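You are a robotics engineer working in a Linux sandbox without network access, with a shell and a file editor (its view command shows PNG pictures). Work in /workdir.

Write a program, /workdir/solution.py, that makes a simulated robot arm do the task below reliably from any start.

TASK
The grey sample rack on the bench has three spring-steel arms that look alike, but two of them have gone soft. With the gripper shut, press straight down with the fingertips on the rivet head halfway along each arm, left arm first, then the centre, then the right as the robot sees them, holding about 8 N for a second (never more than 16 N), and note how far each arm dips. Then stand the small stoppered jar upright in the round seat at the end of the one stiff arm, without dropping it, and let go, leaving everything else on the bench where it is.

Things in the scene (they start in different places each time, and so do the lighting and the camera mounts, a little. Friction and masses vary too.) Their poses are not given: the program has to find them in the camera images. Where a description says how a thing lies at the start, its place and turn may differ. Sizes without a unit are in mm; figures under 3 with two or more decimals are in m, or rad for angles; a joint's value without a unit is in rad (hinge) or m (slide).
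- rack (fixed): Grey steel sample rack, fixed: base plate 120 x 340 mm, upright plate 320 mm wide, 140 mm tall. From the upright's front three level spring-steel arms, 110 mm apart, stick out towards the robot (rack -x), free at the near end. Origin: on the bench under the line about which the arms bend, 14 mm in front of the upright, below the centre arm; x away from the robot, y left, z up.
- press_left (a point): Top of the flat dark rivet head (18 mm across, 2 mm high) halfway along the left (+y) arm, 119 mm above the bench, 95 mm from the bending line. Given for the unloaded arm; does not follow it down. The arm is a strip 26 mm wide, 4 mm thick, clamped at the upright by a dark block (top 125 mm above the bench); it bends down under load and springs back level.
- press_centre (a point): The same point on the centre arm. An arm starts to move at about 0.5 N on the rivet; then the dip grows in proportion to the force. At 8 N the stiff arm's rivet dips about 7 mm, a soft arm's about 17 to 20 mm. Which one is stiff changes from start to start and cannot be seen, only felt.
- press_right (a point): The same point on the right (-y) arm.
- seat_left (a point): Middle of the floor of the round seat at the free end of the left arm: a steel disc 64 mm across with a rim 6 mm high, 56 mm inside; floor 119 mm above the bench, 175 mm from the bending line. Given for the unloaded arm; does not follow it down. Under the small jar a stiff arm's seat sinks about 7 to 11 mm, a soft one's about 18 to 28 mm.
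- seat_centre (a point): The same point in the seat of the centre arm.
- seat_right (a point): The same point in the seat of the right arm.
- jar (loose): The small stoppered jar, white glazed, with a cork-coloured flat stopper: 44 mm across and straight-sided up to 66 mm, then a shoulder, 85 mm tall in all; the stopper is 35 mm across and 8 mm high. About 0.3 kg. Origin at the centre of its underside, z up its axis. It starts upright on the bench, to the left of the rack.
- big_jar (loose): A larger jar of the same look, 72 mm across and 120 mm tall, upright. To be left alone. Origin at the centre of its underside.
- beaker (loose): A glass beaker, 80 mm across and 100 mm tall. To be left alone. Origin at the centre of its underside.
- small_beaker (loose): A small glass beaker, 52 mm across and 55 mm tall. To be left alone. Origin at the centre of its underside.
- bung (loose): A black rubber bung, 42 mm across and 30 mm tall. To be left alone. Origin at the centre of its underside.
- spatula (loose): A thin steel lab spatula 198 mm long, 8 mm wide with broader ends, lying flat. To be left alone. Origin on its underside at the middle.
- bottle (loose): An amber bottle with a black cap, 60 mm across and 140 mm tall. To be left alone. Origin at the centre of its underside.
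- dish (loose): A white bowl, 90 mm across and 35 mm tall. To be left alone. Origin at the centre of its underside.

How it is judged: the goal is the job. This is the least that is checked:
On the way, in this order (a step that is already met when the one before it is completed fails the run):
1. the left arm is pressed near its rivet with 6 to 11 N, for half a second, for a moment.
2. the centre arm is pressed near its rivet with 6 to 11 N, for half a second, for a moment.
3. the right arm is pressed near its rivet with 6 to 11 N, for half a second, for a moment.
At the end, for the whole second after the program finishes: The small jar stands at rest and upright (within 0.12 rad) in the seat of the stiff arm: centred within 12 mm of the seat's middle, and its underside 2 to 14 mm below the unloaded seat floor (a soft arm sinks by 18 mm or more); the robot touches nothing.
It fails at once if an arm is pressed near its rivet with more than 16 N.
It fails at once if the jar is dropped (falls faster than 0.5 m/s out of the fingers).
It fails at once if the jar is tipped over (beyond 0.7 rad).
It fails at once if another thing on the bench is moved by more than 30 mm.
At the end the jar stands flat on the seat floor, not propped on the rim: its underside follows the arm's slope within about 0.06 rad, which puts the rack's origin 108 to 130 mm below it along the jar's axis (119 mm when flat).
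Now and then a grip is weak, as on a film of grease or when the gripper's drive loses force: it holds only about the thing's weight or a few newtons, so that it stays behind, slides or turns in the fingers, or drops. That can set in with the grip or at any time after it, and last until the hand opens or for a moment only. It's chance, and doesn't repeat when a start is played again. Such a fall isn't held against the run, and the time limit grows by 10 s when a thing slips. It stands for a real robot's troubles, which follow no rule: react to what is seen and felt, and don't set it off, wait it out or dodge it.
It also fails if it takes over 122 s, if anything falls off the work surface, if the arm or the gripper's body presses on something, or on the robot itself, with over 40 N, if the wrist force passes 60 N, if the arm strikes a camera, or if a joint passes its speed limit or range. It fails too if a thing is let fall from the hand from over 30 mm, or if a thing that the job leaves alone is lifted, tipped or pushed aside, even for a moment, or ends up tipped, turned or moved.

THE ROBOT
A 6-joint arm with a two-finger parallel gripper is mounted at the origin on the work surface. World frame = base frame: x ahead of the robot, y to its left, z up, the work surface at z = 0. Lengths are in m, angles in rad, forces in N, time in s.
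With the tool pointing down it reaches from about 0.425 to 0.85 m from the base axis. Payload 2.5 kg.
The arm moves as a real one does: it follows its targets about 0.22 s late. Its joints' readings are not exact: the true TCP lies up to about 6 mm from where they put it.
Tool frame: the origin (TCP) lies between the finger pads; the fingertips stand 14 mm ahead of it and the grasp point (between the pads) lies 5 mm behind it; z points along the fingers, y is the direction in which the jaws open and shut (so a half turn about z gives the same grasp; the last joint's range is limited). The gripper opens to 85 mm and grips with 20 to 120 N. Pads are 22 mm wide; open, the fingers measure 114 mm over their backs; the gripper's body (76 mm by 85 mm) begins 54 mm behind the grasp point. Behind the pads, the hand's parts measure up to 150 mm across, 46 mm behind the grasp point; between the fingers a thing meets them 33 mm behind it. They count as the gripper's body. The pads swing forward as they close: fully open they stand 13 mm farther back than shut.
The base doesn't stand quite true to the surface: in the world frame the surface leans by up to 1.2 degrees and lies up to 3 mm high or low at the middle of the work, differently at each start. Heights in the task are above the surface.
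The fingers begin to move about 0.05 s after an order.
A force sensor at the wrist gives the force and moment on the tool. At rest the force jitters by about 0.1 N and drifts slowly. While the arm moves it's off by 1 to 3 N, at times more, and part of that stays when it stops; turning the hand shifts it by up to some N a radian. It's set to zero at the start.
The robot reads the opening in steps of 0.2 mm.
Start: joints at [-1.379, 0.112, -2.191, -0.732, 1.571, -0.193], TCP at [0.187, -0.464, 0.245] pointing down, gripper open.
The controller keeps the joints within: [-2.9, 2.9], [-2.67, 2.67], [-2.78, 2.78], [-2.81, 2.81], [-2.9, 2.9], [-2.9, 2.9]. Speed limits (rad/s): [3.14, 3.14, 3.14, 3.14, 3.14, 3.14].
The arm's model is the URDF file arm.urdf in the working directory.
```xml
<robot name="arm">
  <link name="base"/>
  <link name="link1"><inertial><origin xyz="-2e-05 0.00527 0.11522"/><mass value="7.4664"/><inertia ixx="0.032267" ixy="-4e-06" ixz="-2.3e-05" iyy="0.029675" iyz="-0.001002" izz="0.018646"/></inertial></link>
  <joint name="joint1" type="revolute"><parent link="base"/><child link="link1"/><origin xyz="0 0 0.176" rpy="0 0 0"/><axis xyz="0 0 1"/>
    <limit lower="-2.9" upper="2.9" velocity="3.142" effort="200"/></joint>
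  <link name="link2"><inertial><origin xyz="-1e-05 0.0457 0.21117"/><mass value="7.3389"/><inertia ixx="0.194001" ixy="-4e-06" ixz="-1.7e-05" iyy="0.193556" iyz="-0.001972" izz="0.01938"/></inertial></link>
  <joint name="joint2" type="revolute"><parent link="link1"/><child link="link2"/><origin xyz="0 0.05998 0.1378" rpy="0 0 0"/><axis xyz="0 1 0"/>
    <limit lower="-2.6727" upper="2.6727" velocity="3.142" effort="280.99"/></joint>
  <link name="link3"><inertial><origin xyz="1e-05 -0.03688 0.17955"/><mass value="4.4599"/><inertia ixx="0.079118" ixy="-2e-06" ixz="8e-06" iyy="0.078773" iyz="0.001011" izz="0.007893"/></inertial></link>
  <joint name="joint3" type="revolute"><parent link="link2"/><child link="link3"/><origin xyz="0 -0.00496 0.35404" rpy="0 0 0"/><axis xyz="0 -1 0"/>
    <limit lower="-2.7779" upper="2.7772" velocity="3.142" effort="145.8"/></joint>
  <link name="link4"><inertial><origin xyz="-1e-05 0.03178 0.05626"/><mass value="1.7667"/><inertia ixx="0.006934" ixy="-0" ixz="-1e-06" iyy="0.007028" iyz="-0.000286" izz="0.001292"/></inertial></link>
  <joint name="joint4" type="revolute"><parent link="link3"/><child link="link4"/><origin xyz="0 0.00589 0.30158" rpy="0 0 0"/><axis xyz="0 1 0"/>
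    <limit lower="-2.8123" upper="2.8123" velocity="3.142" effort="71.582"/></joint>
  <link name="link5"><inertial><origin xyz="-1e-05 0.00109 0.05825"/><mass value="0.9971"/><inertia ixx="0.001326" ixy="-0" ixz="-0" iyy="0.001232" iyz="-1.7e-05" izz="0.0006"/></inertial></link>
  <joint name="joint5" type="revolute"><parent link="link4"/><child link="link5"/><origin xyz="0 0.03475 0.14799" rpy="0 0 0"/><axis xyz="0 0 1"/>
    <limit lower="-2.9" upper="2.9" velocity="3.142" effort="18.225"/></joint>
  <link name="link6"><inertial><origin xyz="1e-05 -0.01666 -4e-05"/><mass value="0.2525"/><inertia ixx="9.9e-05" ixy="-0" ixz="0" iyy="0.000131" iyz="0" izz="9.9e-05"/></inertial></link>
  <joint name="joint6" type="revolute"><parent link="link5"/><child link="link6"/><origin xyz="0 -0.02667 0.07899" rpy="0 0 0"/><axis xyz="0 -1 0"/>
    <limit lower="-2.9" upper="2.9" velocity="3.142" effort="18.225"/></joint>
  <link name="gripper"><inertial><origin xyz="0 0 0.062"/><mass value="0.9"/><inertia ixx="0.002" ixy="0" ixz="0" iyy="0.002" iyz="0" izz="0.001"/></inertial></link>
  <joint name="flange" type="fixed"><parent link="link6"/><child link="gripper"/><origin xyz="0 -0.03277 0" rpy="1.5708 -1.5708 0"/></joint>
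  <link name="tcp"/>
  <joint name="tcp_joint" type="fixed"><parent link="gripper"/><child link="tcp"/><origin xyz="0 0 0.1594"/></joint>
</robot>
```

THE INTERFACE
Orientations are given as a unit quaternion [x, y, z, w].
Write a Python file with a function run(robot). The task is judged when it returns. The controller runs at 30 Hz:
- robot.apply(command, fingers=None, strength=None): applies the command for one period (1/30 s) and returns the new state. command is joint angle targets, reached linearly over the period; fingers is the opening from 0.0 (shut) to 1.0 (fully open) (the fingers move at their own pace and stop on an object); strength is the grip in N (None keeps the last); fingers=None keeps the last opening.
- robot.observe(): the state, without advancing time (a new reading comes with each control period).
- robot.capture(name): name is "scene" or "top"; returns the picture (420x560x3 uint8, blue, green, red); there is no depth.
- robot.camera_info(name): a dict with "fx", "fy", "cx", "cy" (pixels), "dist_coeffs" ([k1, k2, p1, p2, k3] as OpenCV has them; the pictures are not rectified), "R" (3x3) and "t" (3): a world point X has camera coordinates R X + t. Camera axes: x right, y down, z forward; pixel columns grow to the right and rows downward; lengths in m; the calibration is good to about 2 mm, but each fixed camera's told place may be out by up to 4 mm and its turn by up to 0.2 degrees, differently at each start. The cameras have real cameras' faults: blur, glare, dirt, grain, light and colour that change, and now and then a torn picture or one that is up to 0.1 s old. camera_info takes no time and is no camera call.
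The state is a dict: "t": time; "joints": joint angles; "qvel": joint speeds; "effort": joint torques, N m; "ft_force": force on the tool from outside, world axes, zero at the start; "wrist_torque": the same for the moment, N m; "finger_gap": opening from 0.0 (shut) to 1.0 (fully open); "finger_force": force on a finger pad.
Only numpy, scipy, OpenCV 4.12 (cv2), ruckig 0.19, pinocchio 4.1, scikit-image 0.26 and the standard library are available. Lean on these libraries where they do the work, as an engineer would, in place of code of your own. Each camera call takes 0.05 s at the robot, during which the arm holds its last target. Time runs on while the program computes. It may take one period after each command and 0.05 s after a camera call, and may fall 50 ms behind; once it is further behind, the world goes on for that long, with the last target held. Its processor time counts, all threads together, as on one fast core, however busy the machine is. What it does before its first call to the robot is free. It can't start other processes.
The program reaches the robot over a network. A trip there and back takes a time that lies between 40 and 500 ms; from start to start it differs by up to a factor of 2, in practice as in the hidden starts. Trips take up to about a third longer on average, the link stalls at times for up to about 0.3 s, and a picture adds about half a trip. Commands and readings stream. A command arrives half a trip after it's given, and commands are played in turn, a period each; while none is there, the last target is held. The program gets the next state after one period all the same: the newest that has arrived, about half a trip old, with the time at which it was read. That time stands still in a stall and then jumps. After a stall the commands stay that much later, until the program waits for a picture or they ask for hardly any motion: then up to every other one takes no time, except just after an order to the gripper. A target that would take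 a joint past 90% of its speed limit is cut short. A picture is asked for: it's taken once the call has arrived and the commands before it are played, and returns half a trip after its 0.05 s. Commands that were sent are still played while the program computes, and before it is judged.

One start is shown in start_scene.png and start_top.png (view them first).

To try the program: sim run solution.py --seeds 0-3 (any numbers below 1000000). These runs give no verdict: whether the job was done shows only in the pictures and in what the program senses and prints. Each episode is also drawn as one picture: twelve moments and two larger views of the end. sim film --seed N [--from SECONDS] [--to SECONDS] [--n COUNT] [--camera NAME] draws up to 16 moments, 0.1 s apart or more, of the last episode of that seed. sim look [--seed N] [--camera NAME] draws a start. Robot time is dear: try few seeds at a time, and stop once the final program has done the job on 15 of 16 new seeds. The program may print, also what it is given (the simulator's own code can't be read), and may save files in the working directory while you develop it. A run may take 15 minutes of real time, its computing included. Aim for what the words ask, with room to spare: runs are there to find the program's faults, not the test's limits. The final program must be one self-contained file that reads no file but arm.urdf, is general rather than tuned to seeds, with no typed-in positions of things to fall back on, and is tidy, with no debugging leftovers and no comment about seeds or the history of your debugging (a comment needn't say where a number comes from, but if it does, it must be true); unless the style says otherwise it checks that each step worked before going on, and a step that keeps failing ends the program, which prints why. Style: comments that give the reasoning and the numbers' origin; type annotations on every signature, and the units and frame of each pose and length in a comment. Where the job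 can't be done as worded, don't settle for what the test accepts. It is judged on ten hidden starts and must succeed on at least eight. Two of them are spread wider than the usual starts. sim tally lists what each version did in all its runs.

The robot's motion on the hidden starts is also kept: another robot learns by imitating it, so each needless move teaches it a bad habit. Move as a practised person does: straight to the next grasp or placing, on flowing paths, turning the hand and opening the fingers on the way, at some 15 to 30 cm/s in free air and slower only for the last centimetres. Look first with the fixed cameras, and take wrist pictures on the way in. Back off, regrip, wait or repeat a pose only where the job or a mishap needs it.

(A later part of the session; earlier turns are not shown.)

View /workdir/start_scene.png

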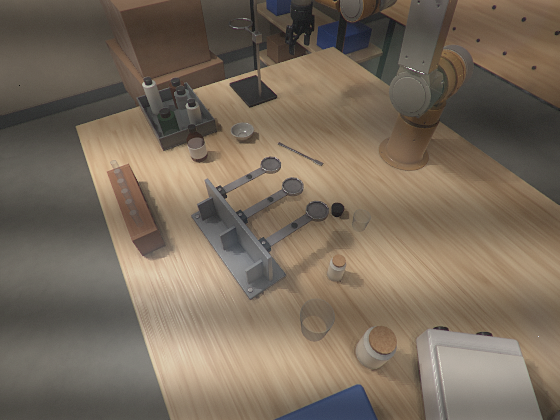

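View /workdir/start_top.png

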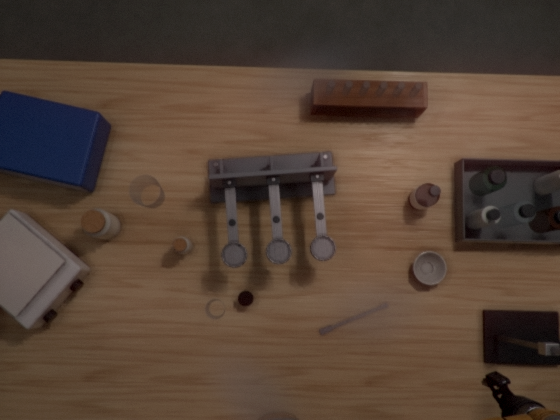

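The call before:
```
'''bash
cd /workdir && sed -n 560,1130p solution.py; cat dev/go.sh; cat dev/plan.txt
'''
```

```text
    if best[1] < -0.003:  # m: the boxes are generous, and a spring arm yields to a graze
        raise Failure("there is no room for the hand round the jar")
    return best[2]


# ------------------------------------------------------------------------------------------ motion


def rounded(corners: Sequence[Array], blends: Sequence[float]) -> Array:
    """Points (m) along a polyline whose inner corners are cut by parabolas, `blends` (m) each way."""
    share = np.linspace(0, 1, 40)[:, None]
    pieces = [corners[0][None]]
    for i, blend in enumerate(blends, 1):
        ends = []
        for j in (i - 1, i + 1):
            leg = corners[j] - corners[i]
            spare = 1.0 if j in (0, len(corners) - 1) else 0.5  # inner legs serve two corners
            ends.append(corners[i] + leg * min(spare, blend / max(np.linalg.norm(leg), 1e-9)))
        pieces.append((1 - share) ** 2 * ends[0] + 2 * share * (1 - share) * corners[i] + share**2 * ends[1])
    return np.concatenate([*pieces, corners[-1][None]])


class Arm:
    """Cartesian motion of the TCP, and the readings that come back."""

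    SPEED, GENTLE_SPEED = 0.28, 0.03  # m/s, in free air and when about to touch
    ACCELERATION = 0.6  # m/s^2, along the path and round bends
    # rad/s about world x, y, z. Tilting swings the whole forearm; turning takes the last joint only.
    TURN_RATES = np.array([0.3, 0.3, 1.2])
    INNER_REACH = 0.44  # m from the base axis: just outside the stated 0.425
    KNOCK = 25.0  # N at the wrist: twice what any step needs, well under the limit of 60

    def __init__(self, robot: Any) -> None:
        self.robot = robot
        self.model = pin.buildModelFromUrdf("arm.urdf")
        self.data = self.model.createData()
        self.tcp = self.model.getFrameId("tcp")
        self.state = robot.observe()
        self.joints = np.array(self.state["joints"], float)  # last target, rad
        self.target = self.forward(self.joints)  # last target of the TCP, world
        self.opening = STROKE  # m, sent with every command
        self.heights: list[float] = []  # m, world: the TCP at each new reading
        self.forces: list[float] = []  # N, upwards on the tool at each new reading

    def forward(self, joints: Array) -> pin.SE3:
        """The TCP (world) at `joints` (rad)."""
        pin.framesForwardKinematics(self.model, self.data, np.asarray(joints, float))
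        return self.data.oMf[self.tcp].copy()

    @property
    def pose(self) -> pin.SE3:
        """The TCP (world) at the newest reading."""
        return self.forward(self.state["joints"])

    @property
    def gap(self) -> float:
        """Opening between the pads (m) at the newest reading."""
        return self.state["finger_gap"] * STROKE

    def force(self, count: int) -> float:
        """Upward force on the tool (N), averaged over the last `count` readings."""
        return float(np.mean(self.forces[-count:]))

    def send(self, target: pin.SE3) -> None:
        """Command the TCP to `target` (world) for one period."""
        joints = self.joints.copy()
        for _ in range(3):  # Newton steps: each target is within a centimetre of the last
            now = self.forward(joints)
            error = np.concatenate([target.translation - now.translation,
                                    pin.log3(target.rotation @ now.rotation.T)])
            jacobian = pin.computeFrameJacobian(self.model, self.data, joints, self.tcp, pin.LOCAL_WORLD_ALIGNED)
            joints += np.linalg.solve(jacobian, error)
        if (np.any(abs(joints) > self.model.upperPositionLimit - 0.02)
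                or np.any(abs(joints - self.joints) > 0.8 * self.model.velocityLimit * PERIOD)):
            raise Failure(f"the arm cannot reach {target.translation.round(3)}")
        self.joints, self.target = joints, target
        last_time = self.state["t"]
        self.state = self.robot.apply(joints, fingers=self.opening / STROKE, strength=GRIP)
        if self.state["t"] > last_time:  # a stalled link repeats its last reading
            self.heights.append(self.pose.translation[2])
            self.forces.append(self.state["ft_force"][2])

    def hold(self, seconds: float, until: Callable[[], bool] = lambda: False) -> bool:
        """Stand still for `seconds` at most; True as soon as `until` holds."""
        for _ in range(round(seconds / PERIOD)):
            if until():
                return True
            self.send(self.target)
        return until()

    def arrived(self) -> bool:
        """Whether the readings have caught up with the target; the jar's weight sags it 0.6 mm."""
        return bool(np.linalg.norm(self.pose.translation - self.target.translation) < 0.0015)

    def travel(self, goal: pin.SE3, vias: Sequence[tuple[Array, float]] = (), gently: float = 0.0,
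               turning: tuple[float, float] = (0.0, 0.0), watch: Callable[[], bool] = lambda: False) -> bool:
        """Flow to `goal` (world) past `vias`: corners (world, m) and how far (m) each is rounded.

        The last `gently` (m) are taken slowly. The hand turns on the way, except on the first
        and the last stretch, whose lengths (m) are `turning`. `watch` is called every period;
        once it returns True the arm brakes along its path, and the result is False.
        """
        start = self.target
        points = rounded([start.translation, *(p for p, _ in vias), goal.translation], [b for _, b in vias])
        marks = np.append(0, np.cumsum(np.linalg.norm(np.diff(points, axis=0), axis=1) + 1e-9))
        way = np.linspace(0, marks[-1], int(marks[-1] / 0.002) + 4)  # m along the path
        path = np.column_stack([np.interp(way, marks, column) for column in points.T])
        twist = pin.log3(goal.rotation @ start.rotation.T)
        before, after = np.array(turning) * min(1.0, 0.8 * way[-1] / (sum(turning) + 1e-9))
        share = np.clip((way - before) / (way[-1] - before - after), 0, 1)
        turned = share * share * (3 - 2 * share)

        # The fastest speed at each point that bends, turning and braking for what follows allow.
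        bend = np.linalg.norm(np.gradient(np.gradient(path, way, axis=0), way, axis=0), axis=1)
        turning_time = np.linalg.norm(twist / self.TURN_RATES) * np.gradient(turned, way)  # s/m
        limit = np.minimum(np.sqrt(self.ACCELERATION / (bend + 1e-9)), 1 / (turning_time + 1e-9))
        limit = np.minimum(limit, np.where(way < way[-1] - gently, self.SPEED, self.GENTLE_SPEED))
        limit[-1] = 0.0
        braking = 2 * self.ACCELERATION * way
        squared = np.minimum.accumulate((limit**2 + braking)[::-1])[::-1] - braking

        done, pace, stopping = 0.0, 0.0, False
        while done < way[-1]:
            if np.linalg.norm(self.state["ft_force"]) > self.KNOCK:
                raise Failure(f"the hand ran into something near {self.pose.translation.round(3)}")
            stopping = stopping or watch()
            allowed = np.sqrt(max(np.interp(done + pace * PERIOD / 2, way, squared), 1e-4))
            pace = min(allowed, pace + (-2 if stopping else 1) * self.ACCELERATION * PERIOD)
            if pace <= 0:
                break
            done = min(done + pace * PERIOD, way[-1])
            self.send(pin.SE3(pin.exp3(twist * np.interp(done, way, turned)) @ start.rotation,
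                              np.array([np.interp(done, way, column) for column in path.T])))
        return not stopping

    def handiest(self, goals: Sequence[pin.SE3]) -> pin.SE3:
        """Of TCP poses (world) that differ by a half turn, the lesser turn that the wrist allows."""
        (x0, y0, _), (x1, y1, _) = self.target.translation, goals[0].translation
        swing = np.arctan2(y1, x1) - np.arctan2(y0, x0)  # about what the first joint will turn by

        def cost(pose: pin.SE3) -> tuple[bool, float]:
            yaw = pin.log3(pose.rotation @ self.target.rotation.T)[2]
            return abs(self.joints[5] + swing - yaw) > self.model.upperPositionLimit[5] - 0.15, abs(yaw)

        return min(goals, key=cost)

    def bow(self, start: Array, stop: Array) -> list[tuple[Array, float]]:
        """A via that bends a level leg (world, m) round the base, if it would pass too close."""
        middle = (start + stop) / 2
        radius = np.hypot(middle[0], middle[1])
        lack = min(self.INNER_REACH, np.hypot(*start[:2]), np.hypot(*stop[:2])) - radius
        if lack < 0.005:
            return []
        # The parabola passes about halfway to its corner.
        return [(middle + 2 * lack * np.append(middle[:2] / radius, 0), np.inf)]


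# ---------------------------------------------------------------------------------------- pressing


@dataclass
class Spring:
    """What a press showed of one arm, at its rivet."""

    touch: float  # m, world: the TCP's height when the fingertips met the rivet
    stiffness: float  # N/m
    zero: float  # N, what the wrist sensor read in free air

    @property
    def dip(self) -> float:
        """How far (m) the rivet dips under the press force."""
        return (PRESS_FORCE - PRELOAD) / self.stiffness

    @staticmethod
    def fit(heights: Array, forces: Array) -> "Spring":
        """Fit a level force in free air, then the preload and a straight rise, to a descent.

        `heights` are the TCP's (world, m) and `forces` the upward forces (N) read with them.
        Fitting the zero anew for each press removes the offset that moving leaves in the sensor.
        """
        touches = heights.min() + np.arange(0, 0.028, 0.0002)[:, None]  # m: all dips, with some to spare
        dips = np.maximum(touches - heights, 0)
        rest = forces - PRELOAD * np.minimum(dips / 0.0003, 1)
        centred = dips - dips.mean(1, keepdims=True)
        slopes = np.clip((centred * rest).sum(1) / ((centred**2).sum(1) + 1e-12), 0.8 * SOFTEST, 1.3 * STIFFEST)
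        zeros = rest - slopes[:, None] * dips
        best = zeros.var(1).argmin()
        return Spring(float(touches[best, 0]), float(slopes[best]), float(zeros[best].mean()))


def press(arm: Arm, name: str, highest: float) -> Spring:
    """From just above a rivet, press with 8 N for a second.

    `highest` is the greatest TCP height (world, m) at which the fingertips could meet the rivet.
    Readings are up to a second behind the commands, too late to stop on. So the target never goes
    below the height at which the newest reading predicts 8 N, and the arm counts as the stiffest
    kind until its dip shows otherwise. A delay or a stall then only makes the press slower.
    """
    first = len(arm.heights) - 1  # the lagging readings still show the way in, and give the zero
    outwards = np.append(arm.target.translation[:2], 0) / np.hypot(*arm.target.translation[:2])
    pace, steady_since = 0.0, None
    for _ in range(round(12 / PERIOD)):  # four times as long as a press takes
        top = first + int(np.argmax(arm.heights[first:]))  # before the hop's top is the last press
        spring = Spring.fit(np.array(arm.heights[top:]), np.array(arm.forces[top:]))
        height, force = np.mean(arm.heights[-3:]), arm.force(3) - spring.zero
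        target = arm.target.translation.copy()

        if force > 2.5 and height < highest:  # in contact, beyond the sensor's noise
            # The preload is left in the force, which errs towards stiff while the dip is small.
            stiffness = np.clip(force / max(spring.touch - height, 1e-4), SOFTEST, STIFFEST)
            goal = height - min((PRESS_FORCE - force) / stiffness, 0.012)  # m: a cap against a poor fit
            # Offset the servos' outward give under the load now commanded, or the tips drag on
            # the rivet with nearly as much force as they press with.
            load = (force / stiffness + height - target[2]) / (1 / stiffness + GIVE_UP)
            drag = (arm.pose.translation - target) @ outwards - GIVE_OUT * np.clip(load, 0, PRESS_FORCE)
            target += 0.25 * drag * outwards
        elif height > highest - 0.03:
            goal = min(height + force / STIFFEST, highest) - PRESS_FORCE / STIFFEST
        else:
            raise Failure(f"felt nothing where the {name} arm should be")

        if abs(force - PRESS_FORCE) > 0.8:  # N, a tenth
            steady_since = None
        elif steady_since is None:
            steady_since = arm.state["t"]
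        elif arm.state["t"] - steady_since > 0.75:  # the arm's lag and a trip make up the second
            return spring

        to_go = target[2] - (goal - PRESS_FORCE * GIVE_UP)
        if to_go < 0 and force < PRESS_FORCE + 0.6:
            to_go = 0.0  # back up for a real excess only, not for noise
        # 16 mm/s covers the 8 mm that the target may lead by in a typical delay, so it seldom waits.
        pace += 0.5 * (np.clip(6 * to_go, -0.016, 0.016) - pace)
        arm.send(pin.SE3(arm.target.rotation, target - pace * PERIOD * Z))
    raise Failure(f"could not hold {PRESS_FORCE:.0f} N on the {name} arm")


def feel_arms(arm: Arm, survey: Survey) -> list[Spring]:
    """Press the three rivets, left to right; ends with the fingers still on the last."""
    arm.opening = 0.0
    springs: list[Spring] = []
    for index, name in enumerate(ARM_NAMES):
        touch = at(survey.rack, RIVET_X, ARM_Y[index], FLOOR_Z + TIP)  # world, m: the TCP at touch
        here = arm.target.translation
        if index == 0:
            doubt = 0.009  # m: bench and joint readings may be off by 3 and 6 mm
            above = touch + 0.06 * Z
            vias = [*arm.bow(here, above), (above, 0.05)]
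        else:
            doubt = 0.003  # m: after a touch only the lean remains, 1.2 deg over 110 mm
            lifted = np.append(here[:2], springs[-1].touch + 0.028)  # straight up off the rivet, then an arc
            vias = [(lifted, 0.026), (touch + 0.028 * Z, 0.023)]
        # The jaws shut along the strip: the tips are narrow that way and stay on a tilting rivet.
        arm.travel(pin.SE3(hand_down(survey.rack), touch + (doubt + 0.002) * Z), vias, turning=(0.0, 0.04))
        springs.append(press(arm, name, touch[2] + doubt))
        print(f"The {name} arm dips {springs[-1].dip * 1000:.1f} mm under {PRESS_FORCE:.0f} N.")
        survey.touches.append((index, springs[-1].touch - TIP))
        survey.fit()
    return springs


# ----------------------------------------------------------------------------- picking and placing


class Mishap(Exception):
    """One try at picking and placing went wrong; the message says how."""


class Placing:
    """Gets the jar from wherever it stands into one seat."""

    CLEARER = 0.05  # gain in match quality that shows a tilt: half of what propped jars gave in trials

    def __init__(self, arm: Arm, survey: Survey, index: int, spring: Spring, lookout: pin.SE3) -> None:
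        """`lookout` is a TCP pose (world) at which the arm hides nothing from the cameras."""
        self.arm, self.rack, self.cameras = arm, survey.rack, dict(zip(CAMERAS, survey.cameras))
        self.index, self.spring, self.lookout = index, spring, lookout
< truncated lines 278-310 >
...  return point + (height - self.height(point)) * self.up

    def on_bench(self, jar: pin.SE3) -> bool:
        """Whether the jar (world) stands on the bench rather than up in the seat."""
        return self.height(jar.translation) < FLOOR_Z / 2

    def lost(self) -> bool:
        """Whether the fingers have closed to well under the stopper's width."""
        return self.arm.gap < 0.02

    def corners_out(self, hand: pin.SE3, level: float, blend: float) -> tuple[list[tuple[Array, float]], float]:
        """Vias from a TCP pose (world) up to `level` (m above the bench), and the way's length (m).

        The last corner is rounded by `blend` (m).
        """
        corner = hand.translation + way_out(-hand.rotation[:, 2], level - self.height(hand.translation))
        top = self.raised(corner, level)
        rest = float(np.linalg.norm(top - corner))
        vias = [(corner, 0.02), (top, blend)] if rest > 0.01 else [(top, blend)]
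        return vias, float(np.linalg.norm(corner - hand.translation)) + rest

    def reach(self, jar: pin.SE3) -> None:
        """Bring the open hand round the jar (world)."""
        arm = self.arm
        if self.on_bench(jar):
            vessels = search_vessels(self.views, self.rack, jar.translation)
            grasp = jar * plan_grasp(jar, np.concatenate([vessels, rack_points(self.rack)]))
        else:
            grasp = pin.SE3(hand_down(jar, self.seat_yaw), at(jar, 0, 0, GRASP_Z - GRASP_BEHIND))
        grasp = arm.handiest([grasp, grasp * HALF_TURN])
        # The tips cross 20 mm above the tallest things (140 mm), and are in line before the cork.
        level = max(0.16, self.height(at(jar, 0, 0, JAR_TOP_Z)) + 0.01) + TIP
        way_in, descent = self.corners_out(grasp, level, min(0.055, level - self.height(grasp.translation) - 0.045))
        here = arm.target.translation
        climb = max(level - self.height(here), 0.0)
        way_up = [(self.raised(here, level), 0.035)] if climb > 0.01 else []

        def open_when_clear() -> bool:
            """Open the fingers once they are above the rack; never asks to stop."""
            if self.height(arm.target.translation) > level - 0.01:
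                arm.opening = OPENING
            return False

        arm.travel(grasp, [*way_up, *arm.bow(here, way_in[-1][0]), *way_in[::-1]], turning=(climb, descent),
                   watch=open_when_clear)
        arm.hold(0.2)  # the arm lags its targets by 0.22 s, the fingers by only 0.05 s

    def grip(self, jar: pin.SE3) -> pin.SE3:
        """Close on the jar (world); returns its pose in the tool frame."""
        arm = self.arm
        for _ in range(3):
            arm.opening = 0.0
            arm.hold(2.0, until=lambda: arm.state["finger_force"] > 0.7 * GRIP or self.lost())
            arm.hold(3 * PERIOD)
            if abs(arm.gap - 2 * JAR_RADIUS) > 0.006:  # m: the pads yield 2 mm; the stopper is 9 mm narrower
                raise Mishap(f"the fingers closed to {arm.gap * 1000:.0f} mm, not on the jar's side")
            if arm.state["finger_force"] > 0.5 * GRIP:
                # The jar is round, so its frame may be turned to have x along the jaws.
                axis = arm.target.rotation.T @ jar.rotation[:, 2]
                held = pin.SE3(np.column_stack([-Y, np.cross(Y, axis), axis]), arm.pose.actInv(jar.translation))
                held.translation[1] = 0.0  # the jaws centre the jar
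                return held
            print("The grip is weak; gripping again.")
            self.open()
        raise Failure("the gripper does not grip firmly")

    def open(self) -> None:
        """Open the fingers, and wait until they are 2 mm off the jar on each side."""
        self.arm.opening = OPENING
        if not self.arm.hold(2.5, until=lambda: self.arm.gap > 2 * JAR_RADIUS + 0.004):
            raise Failure("the gripper does not open")

    def carry(self, held: pin.SE3) -> None:
        """Lift the jar (`held`, tool frame) and bring it to rest above the seat."""
        arm = self.arm
        over_seat = self.rack * pin.SE3(turn(Z, self.seat_yaw), np.array([SEAT_X, ARM_Y[self.index], CARRY_Z]))
        hover = arm.handiest([over_seat * held.inverse(), over_seat * HALF_TURN * held.inverse()])
        way_up, climb = self.corners_out(arm.target, self.height(hover.translation), 0.04)
        vias = [*way_up, *arm.bow(way_up[-1][0], hover.translation)]
        if arm.travel(hover, vias, turning=(climb, 0.0), watch=self.lost):
            arm.hold(2.0, until=lambda: arm.arrived() or self.lost())
        if self.lost():
            raise Mishap("the jar left the fingers on the way")

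    def sight_held(self, held: pin.SE3) -> pin.SE3:
        """Correct the jar's pose in the tool frame, `held`, so that it tallies with a picture.

        Jar and seat are then seen by the same camera in the same spot, so its errors and the
        arm's cancel. One picture cannot tell lower from nearer; the expected spreads settle that.
        """
        camera = self.cameras["scene"]
        outline = past_hand(jar_outline(camera, self.arm.target * held), camera, self.arm.target)
        if len(outline.strokes) < 8:  # less than the two sides' worth
            print("The leaning hand hides the jar; going by where it was gripped.")
            return held
        # m, along the jaws, across them and upwards. Across the jaws the jar keeps its place when
        # gripped, so only the errors that change between bench and seat are left.
        firm, slid = [0.004, 0.002, 0.0017], [0.004, 0.002, 0.02]
        # The search window and the noise across and down the picture are in px.
        if outline.changes.any(1).sum() >= CORK_STROKES:  # 11 px down is a slide of 40 mm
            spreads, low, high, least, noise = [firm, slid], (-5, -3), (5, 11), self.seen, [0.3, 0.3]
        else:  # the body's sides alone say little about height
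            spreads, low, high, least, noise = [firm], (-4, -2), (4, 2), ARM_CLEAR, [0.3, 1.5]

        for _ in range(3):
            view = self.view("scene")
            self.arm.hold(PERIOD)  # for a reading as new as the picture
            if self.lost():
                raise Mishap("the jar left the fingers above the seat")
            jar = self.arm.pose * held
            shift, quality = view.match(past_hand(jar_outline(camera, jar), camera, self.arm.pose), low, high)
            slope = camera.slope(jar)
            for spread in spreads:
                prior = np.diag(np.square(spread))
                gain = np.linalg.solve(slope @ prior @ slope.T + np.diag(np.square(noise)), shift)
                offset = prior @ slope.T @ gain  # jar frame, m
                # Believed if within 3.3 standard deviations; a jar never slides upwards.
                if quality > least and shift @ gain < 11 and offset[2] < 0.004:
                    print(f"Above the seat the jar is seen {(offset * 1000).round(1)} mm from where it was expected.")
                    return held * moved(offset)
        if self.arm.state["finger_force"] < 0.5:  # N: fingers without drive would not close on the gap
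            raise Mishap("the jar is neither seen nor felt in the fingers")
        print("The held jar is not clear in the pictures; going by where it was gripped.")
        return held

    def set_down(self, held: pin.SE3) -> None:
        """Lower the jar (`held`, tool frame), tilted as the arm will be, and release it once it is borne."""
        arm = self.arm
        carrying = arm.force(6)
        self.weigh(self.spring.zero - carrying)
        seat = self.seat(self.weight + 0.4)  # N extra, so that small errors leave it seated, not hanging
        tilt = seat.rotation @ self.rack.rotation.T
        final = pin.SE3(tilt @ arm.target.rotation @ held.rotation, seat.translation) * held.inverse()  # TCP, world
        last = RIM_Z + 0.004 - self.height(seat.translation)  # m: from 4 mm above the rim, straight down
        in_line = final.translation + (last + 0.01) * self.up
        arm.travel(final, [(in_line, 0.01)], gently=last, turning=(0.0, last), watch=self.lost)
        # The seat gives 3 mm to the newton, so going to the predicted depth without waiting for
        # the force is gentle. Within 1.2 N of the weight, letting go moves it by under 4 mm.
        seat_stiffness = self.spring.stiffness * (RIVET_X / SEAT_X) ** 2
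        for _ in range(4):
            arm.hold(2.0, until=arm.arrived)
            arm.hold(3 * PERIOD)
            if self.lost():
                raise Mishap("the jar left the fingers at the seat")
            lack = self.weight - (arm.force(4) - carrying)
            if -2.0 < lack < 1.2:
                self.open()
                arm.hold(2 * PERIOD)
                self.weigh(arm.force(3) - carrying)  # closer, as the hand has hardly moved in between
                return
            depth = np.clip(lack / seat_stiffness, -0.015, 0.008)  # m, further down
            arm.travel(pin.SE3(final.rotation, arm.target.translation - depth * self.up), gently=abs(depth))
        raise Failure("the seat does not take the jar's weight")

    def let_go(self) -> None:
        """Open the hand and, if it is low, draw it back until the tips clear a seated jar."""
        self.open()
        clear = FLOOR_Z + JAR_TOP_Z + TIP + 0.01  # m above the bench
        if self.height(self.arm.target.translation) < clear - 0.02:
            *vias, (top, _) = self.corners_out(self.arm.target, clear, 0.0)[0]
            self.arm.travel(pin.SE3(self.arm.target.rotation, top), vias)
            self.arm.hold(0.2)  # the arm's lag: a picture is taken as soon as the commands are played

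    def sight_standing(self, view: View, place: pin.SE3) -> tuple[pin.SE3, float]:
        """The best pose (world) of a jar standing flat within some 20 mm of `place`, and its quality."""
        outline = past_hand(jar_outline(view.camera, place), view.camera, self.arm.target)
        if outline.changes.any(1).sum() < CORK_STROKES:  # the hand hides the cork
            return place, 0.0
        shift, quality = view.match(outline, (-6, -6), (6, 6))
        offset = np.linalg.solve(view.camera.slope(place)[:, :2], shift)
        return place * moved(np.append(offset, 0)), quality

    def sight_seated(self, view: View) -> tuple[pin.SE3, float]:
        """Like sight_standing at the seat, but the jar may also be propped on the rim."""
        seat, rim = self.seat(self.weight), RIM_Z - FLOOR_Z
        found = [self.sight_standing(view, seat)]
        for bearing in np.arange(12) * np.pi / 6:
            side = turn(Z, bearing) @ X
            propped = pin.SE3(turn(np.cross(side, Z), rim / (2 * JAR_RADIUS)), SEAT_PLAY * side + rim / 2 * Z)
            jar, quality = self.sight_standing(view, seat * propped)
            if seat.actInv(jar.translation) @ side > SEAT_PLAY - 0.002:  # far enough out to be on the rim
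                found.append((jar, quality - self.CLEARER))
        return max(found, key=lambda item: item[1])

    def find(self, last: pin.SE3) -> pin.SE3:
        """Where the jar stands now (world), given where it `last` stood."""
        view = self.view("scene")
        found = [self.sight_seated(view)]
        if self.on_bench(last):
            found.append(self.sight_standing(view, last))
        jar, quality = max(found, key=lambda item: item[1])
        if quality > self.seen:
            return jar

        print("The jar is not in sight; moving the arm aside to look for it.")
        self.arm.travel(self.lookout, self.arm.bow(self.arm.target.translation, self.lookout.translation))
        self.arm.hold(2.0, until=self.arm.arrived)
        bench = pin.SE3(self.rack.rotation, self.raised(np.zeros(3), 0.0))
        for _ in range(2):
            self.views = [self.view(name) for name in CAMERAS]
            jar, quality = self.sight_seated(self.views[1])
            if quality > self.seen:
                return jar
            place = pin.SE3(bench.rotation, search_jar(self.views, Plan(bench, *WITHIN_REACH), self.rack))
            jars, qualities = zip(*(self.sight_standing(view, place) for view in self.views))
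            if min(qualities) > JAR_CLEAR:
                return pin.SE3(bench.rotation, np.mean([jar.translation for jar in jars], 0))
        raise Failure("the jar is not standing upright anywhere in sight")

    def run(self, jar: pin.SE3) -> None:
        """Seat the jar that stands at `jar` (world), trying again after a mishap."""
        for _ in range(ATTEMPTS):
            try:
                self.reach(jar)
                held = self.grip(jar)
                self.carry(held)
                self.set_down(self.sight_held(held))
            except Mishap as mishap:
                print(f"Mishap: {mishap}.")
            self.let_go()
            jar = self.find(jar)
            in_seat = self.seat(self.weight).actInv(jar)
            off_centre = np.linalg.norm(in_seat.translation)
            # The picture is good to some 4 mm; a propped jar leans by 0.14 rad.
            if off_centre < SEAT_PLAY + 0.004 and np.linalg.norm(pin.log3(in_seat.rotation)) < 0.06:
                print(f"The jar stands in its seat, about {off_centre * 1000:.0f} mm from the middle.")
                return
            print("The jar is not flat in its seat.")
        raise Failure(f"the jar is not seated after {ATTEMPTS} tries")


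def look(robot: Any) -> Survey:
    """Find the rack and the jar, with fresh pictures if the first ones do not add up."""
    for _ in range(4):
        survey = Survey([View(Camera.from_info(robot.camera_info(name)), robot.capture(name)) for name in CAMERAS])
        if survey.sound:
            return survey
    raise Failure("the rack and the jar were not found in the pictures")


def run(robot: Any) -> None:
    """Do the whole task, or print why it was given up."""
    try:
        survey = look(robot)
        arm = Arm(robot)
        lookout = arm.target
        springs = feel_arms(arm, survey)
        stiff, next_stiffest, _ = np.argsort([spring.dip for spring in springs])
        if springs[next_stiffest].dip < 1.4 * springs[stiff].dip:  # over twice as much is expected
            raise Failure("no arm is clearly stiffer than the others")
        print(f"The {ARM_NAMES[stiff]} arm is the stiff one.")
        Placing(arm, survey, int(stiff), springs[stiff], lookout).run(pin.SE3(survey.rack.rotation, survey.jar))
    except Failure as failure:
        print(f"Stopped: {failure}.")
#!/bin/bash
cd /workdir; sim run ${2:-dev/w.py} --seeds $1 > log.txt; cat log.txt >> dev/all.txt; python - <<'P'
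import re,os
t=open('log.txt').read()
for blk in re.split(r'(?m)^(?=seed \d+:)',t):
    m=re.match(r'seed (\d+):',blk); f=re.search(r'saved (\S+)',blk)
    if m and f: os.rename(f[1],f'data/e{m[1]}.pkl')
print(re.sub(r'.*saved.*\n','',t).replace('(forces smoothed over 0.04 s; joint_speed as a share of its limit)',''))
P
[dict(open=(0,18,.56),blind=1),dict(off=(.011,0)),dict(open=(12,13,.6))]
```

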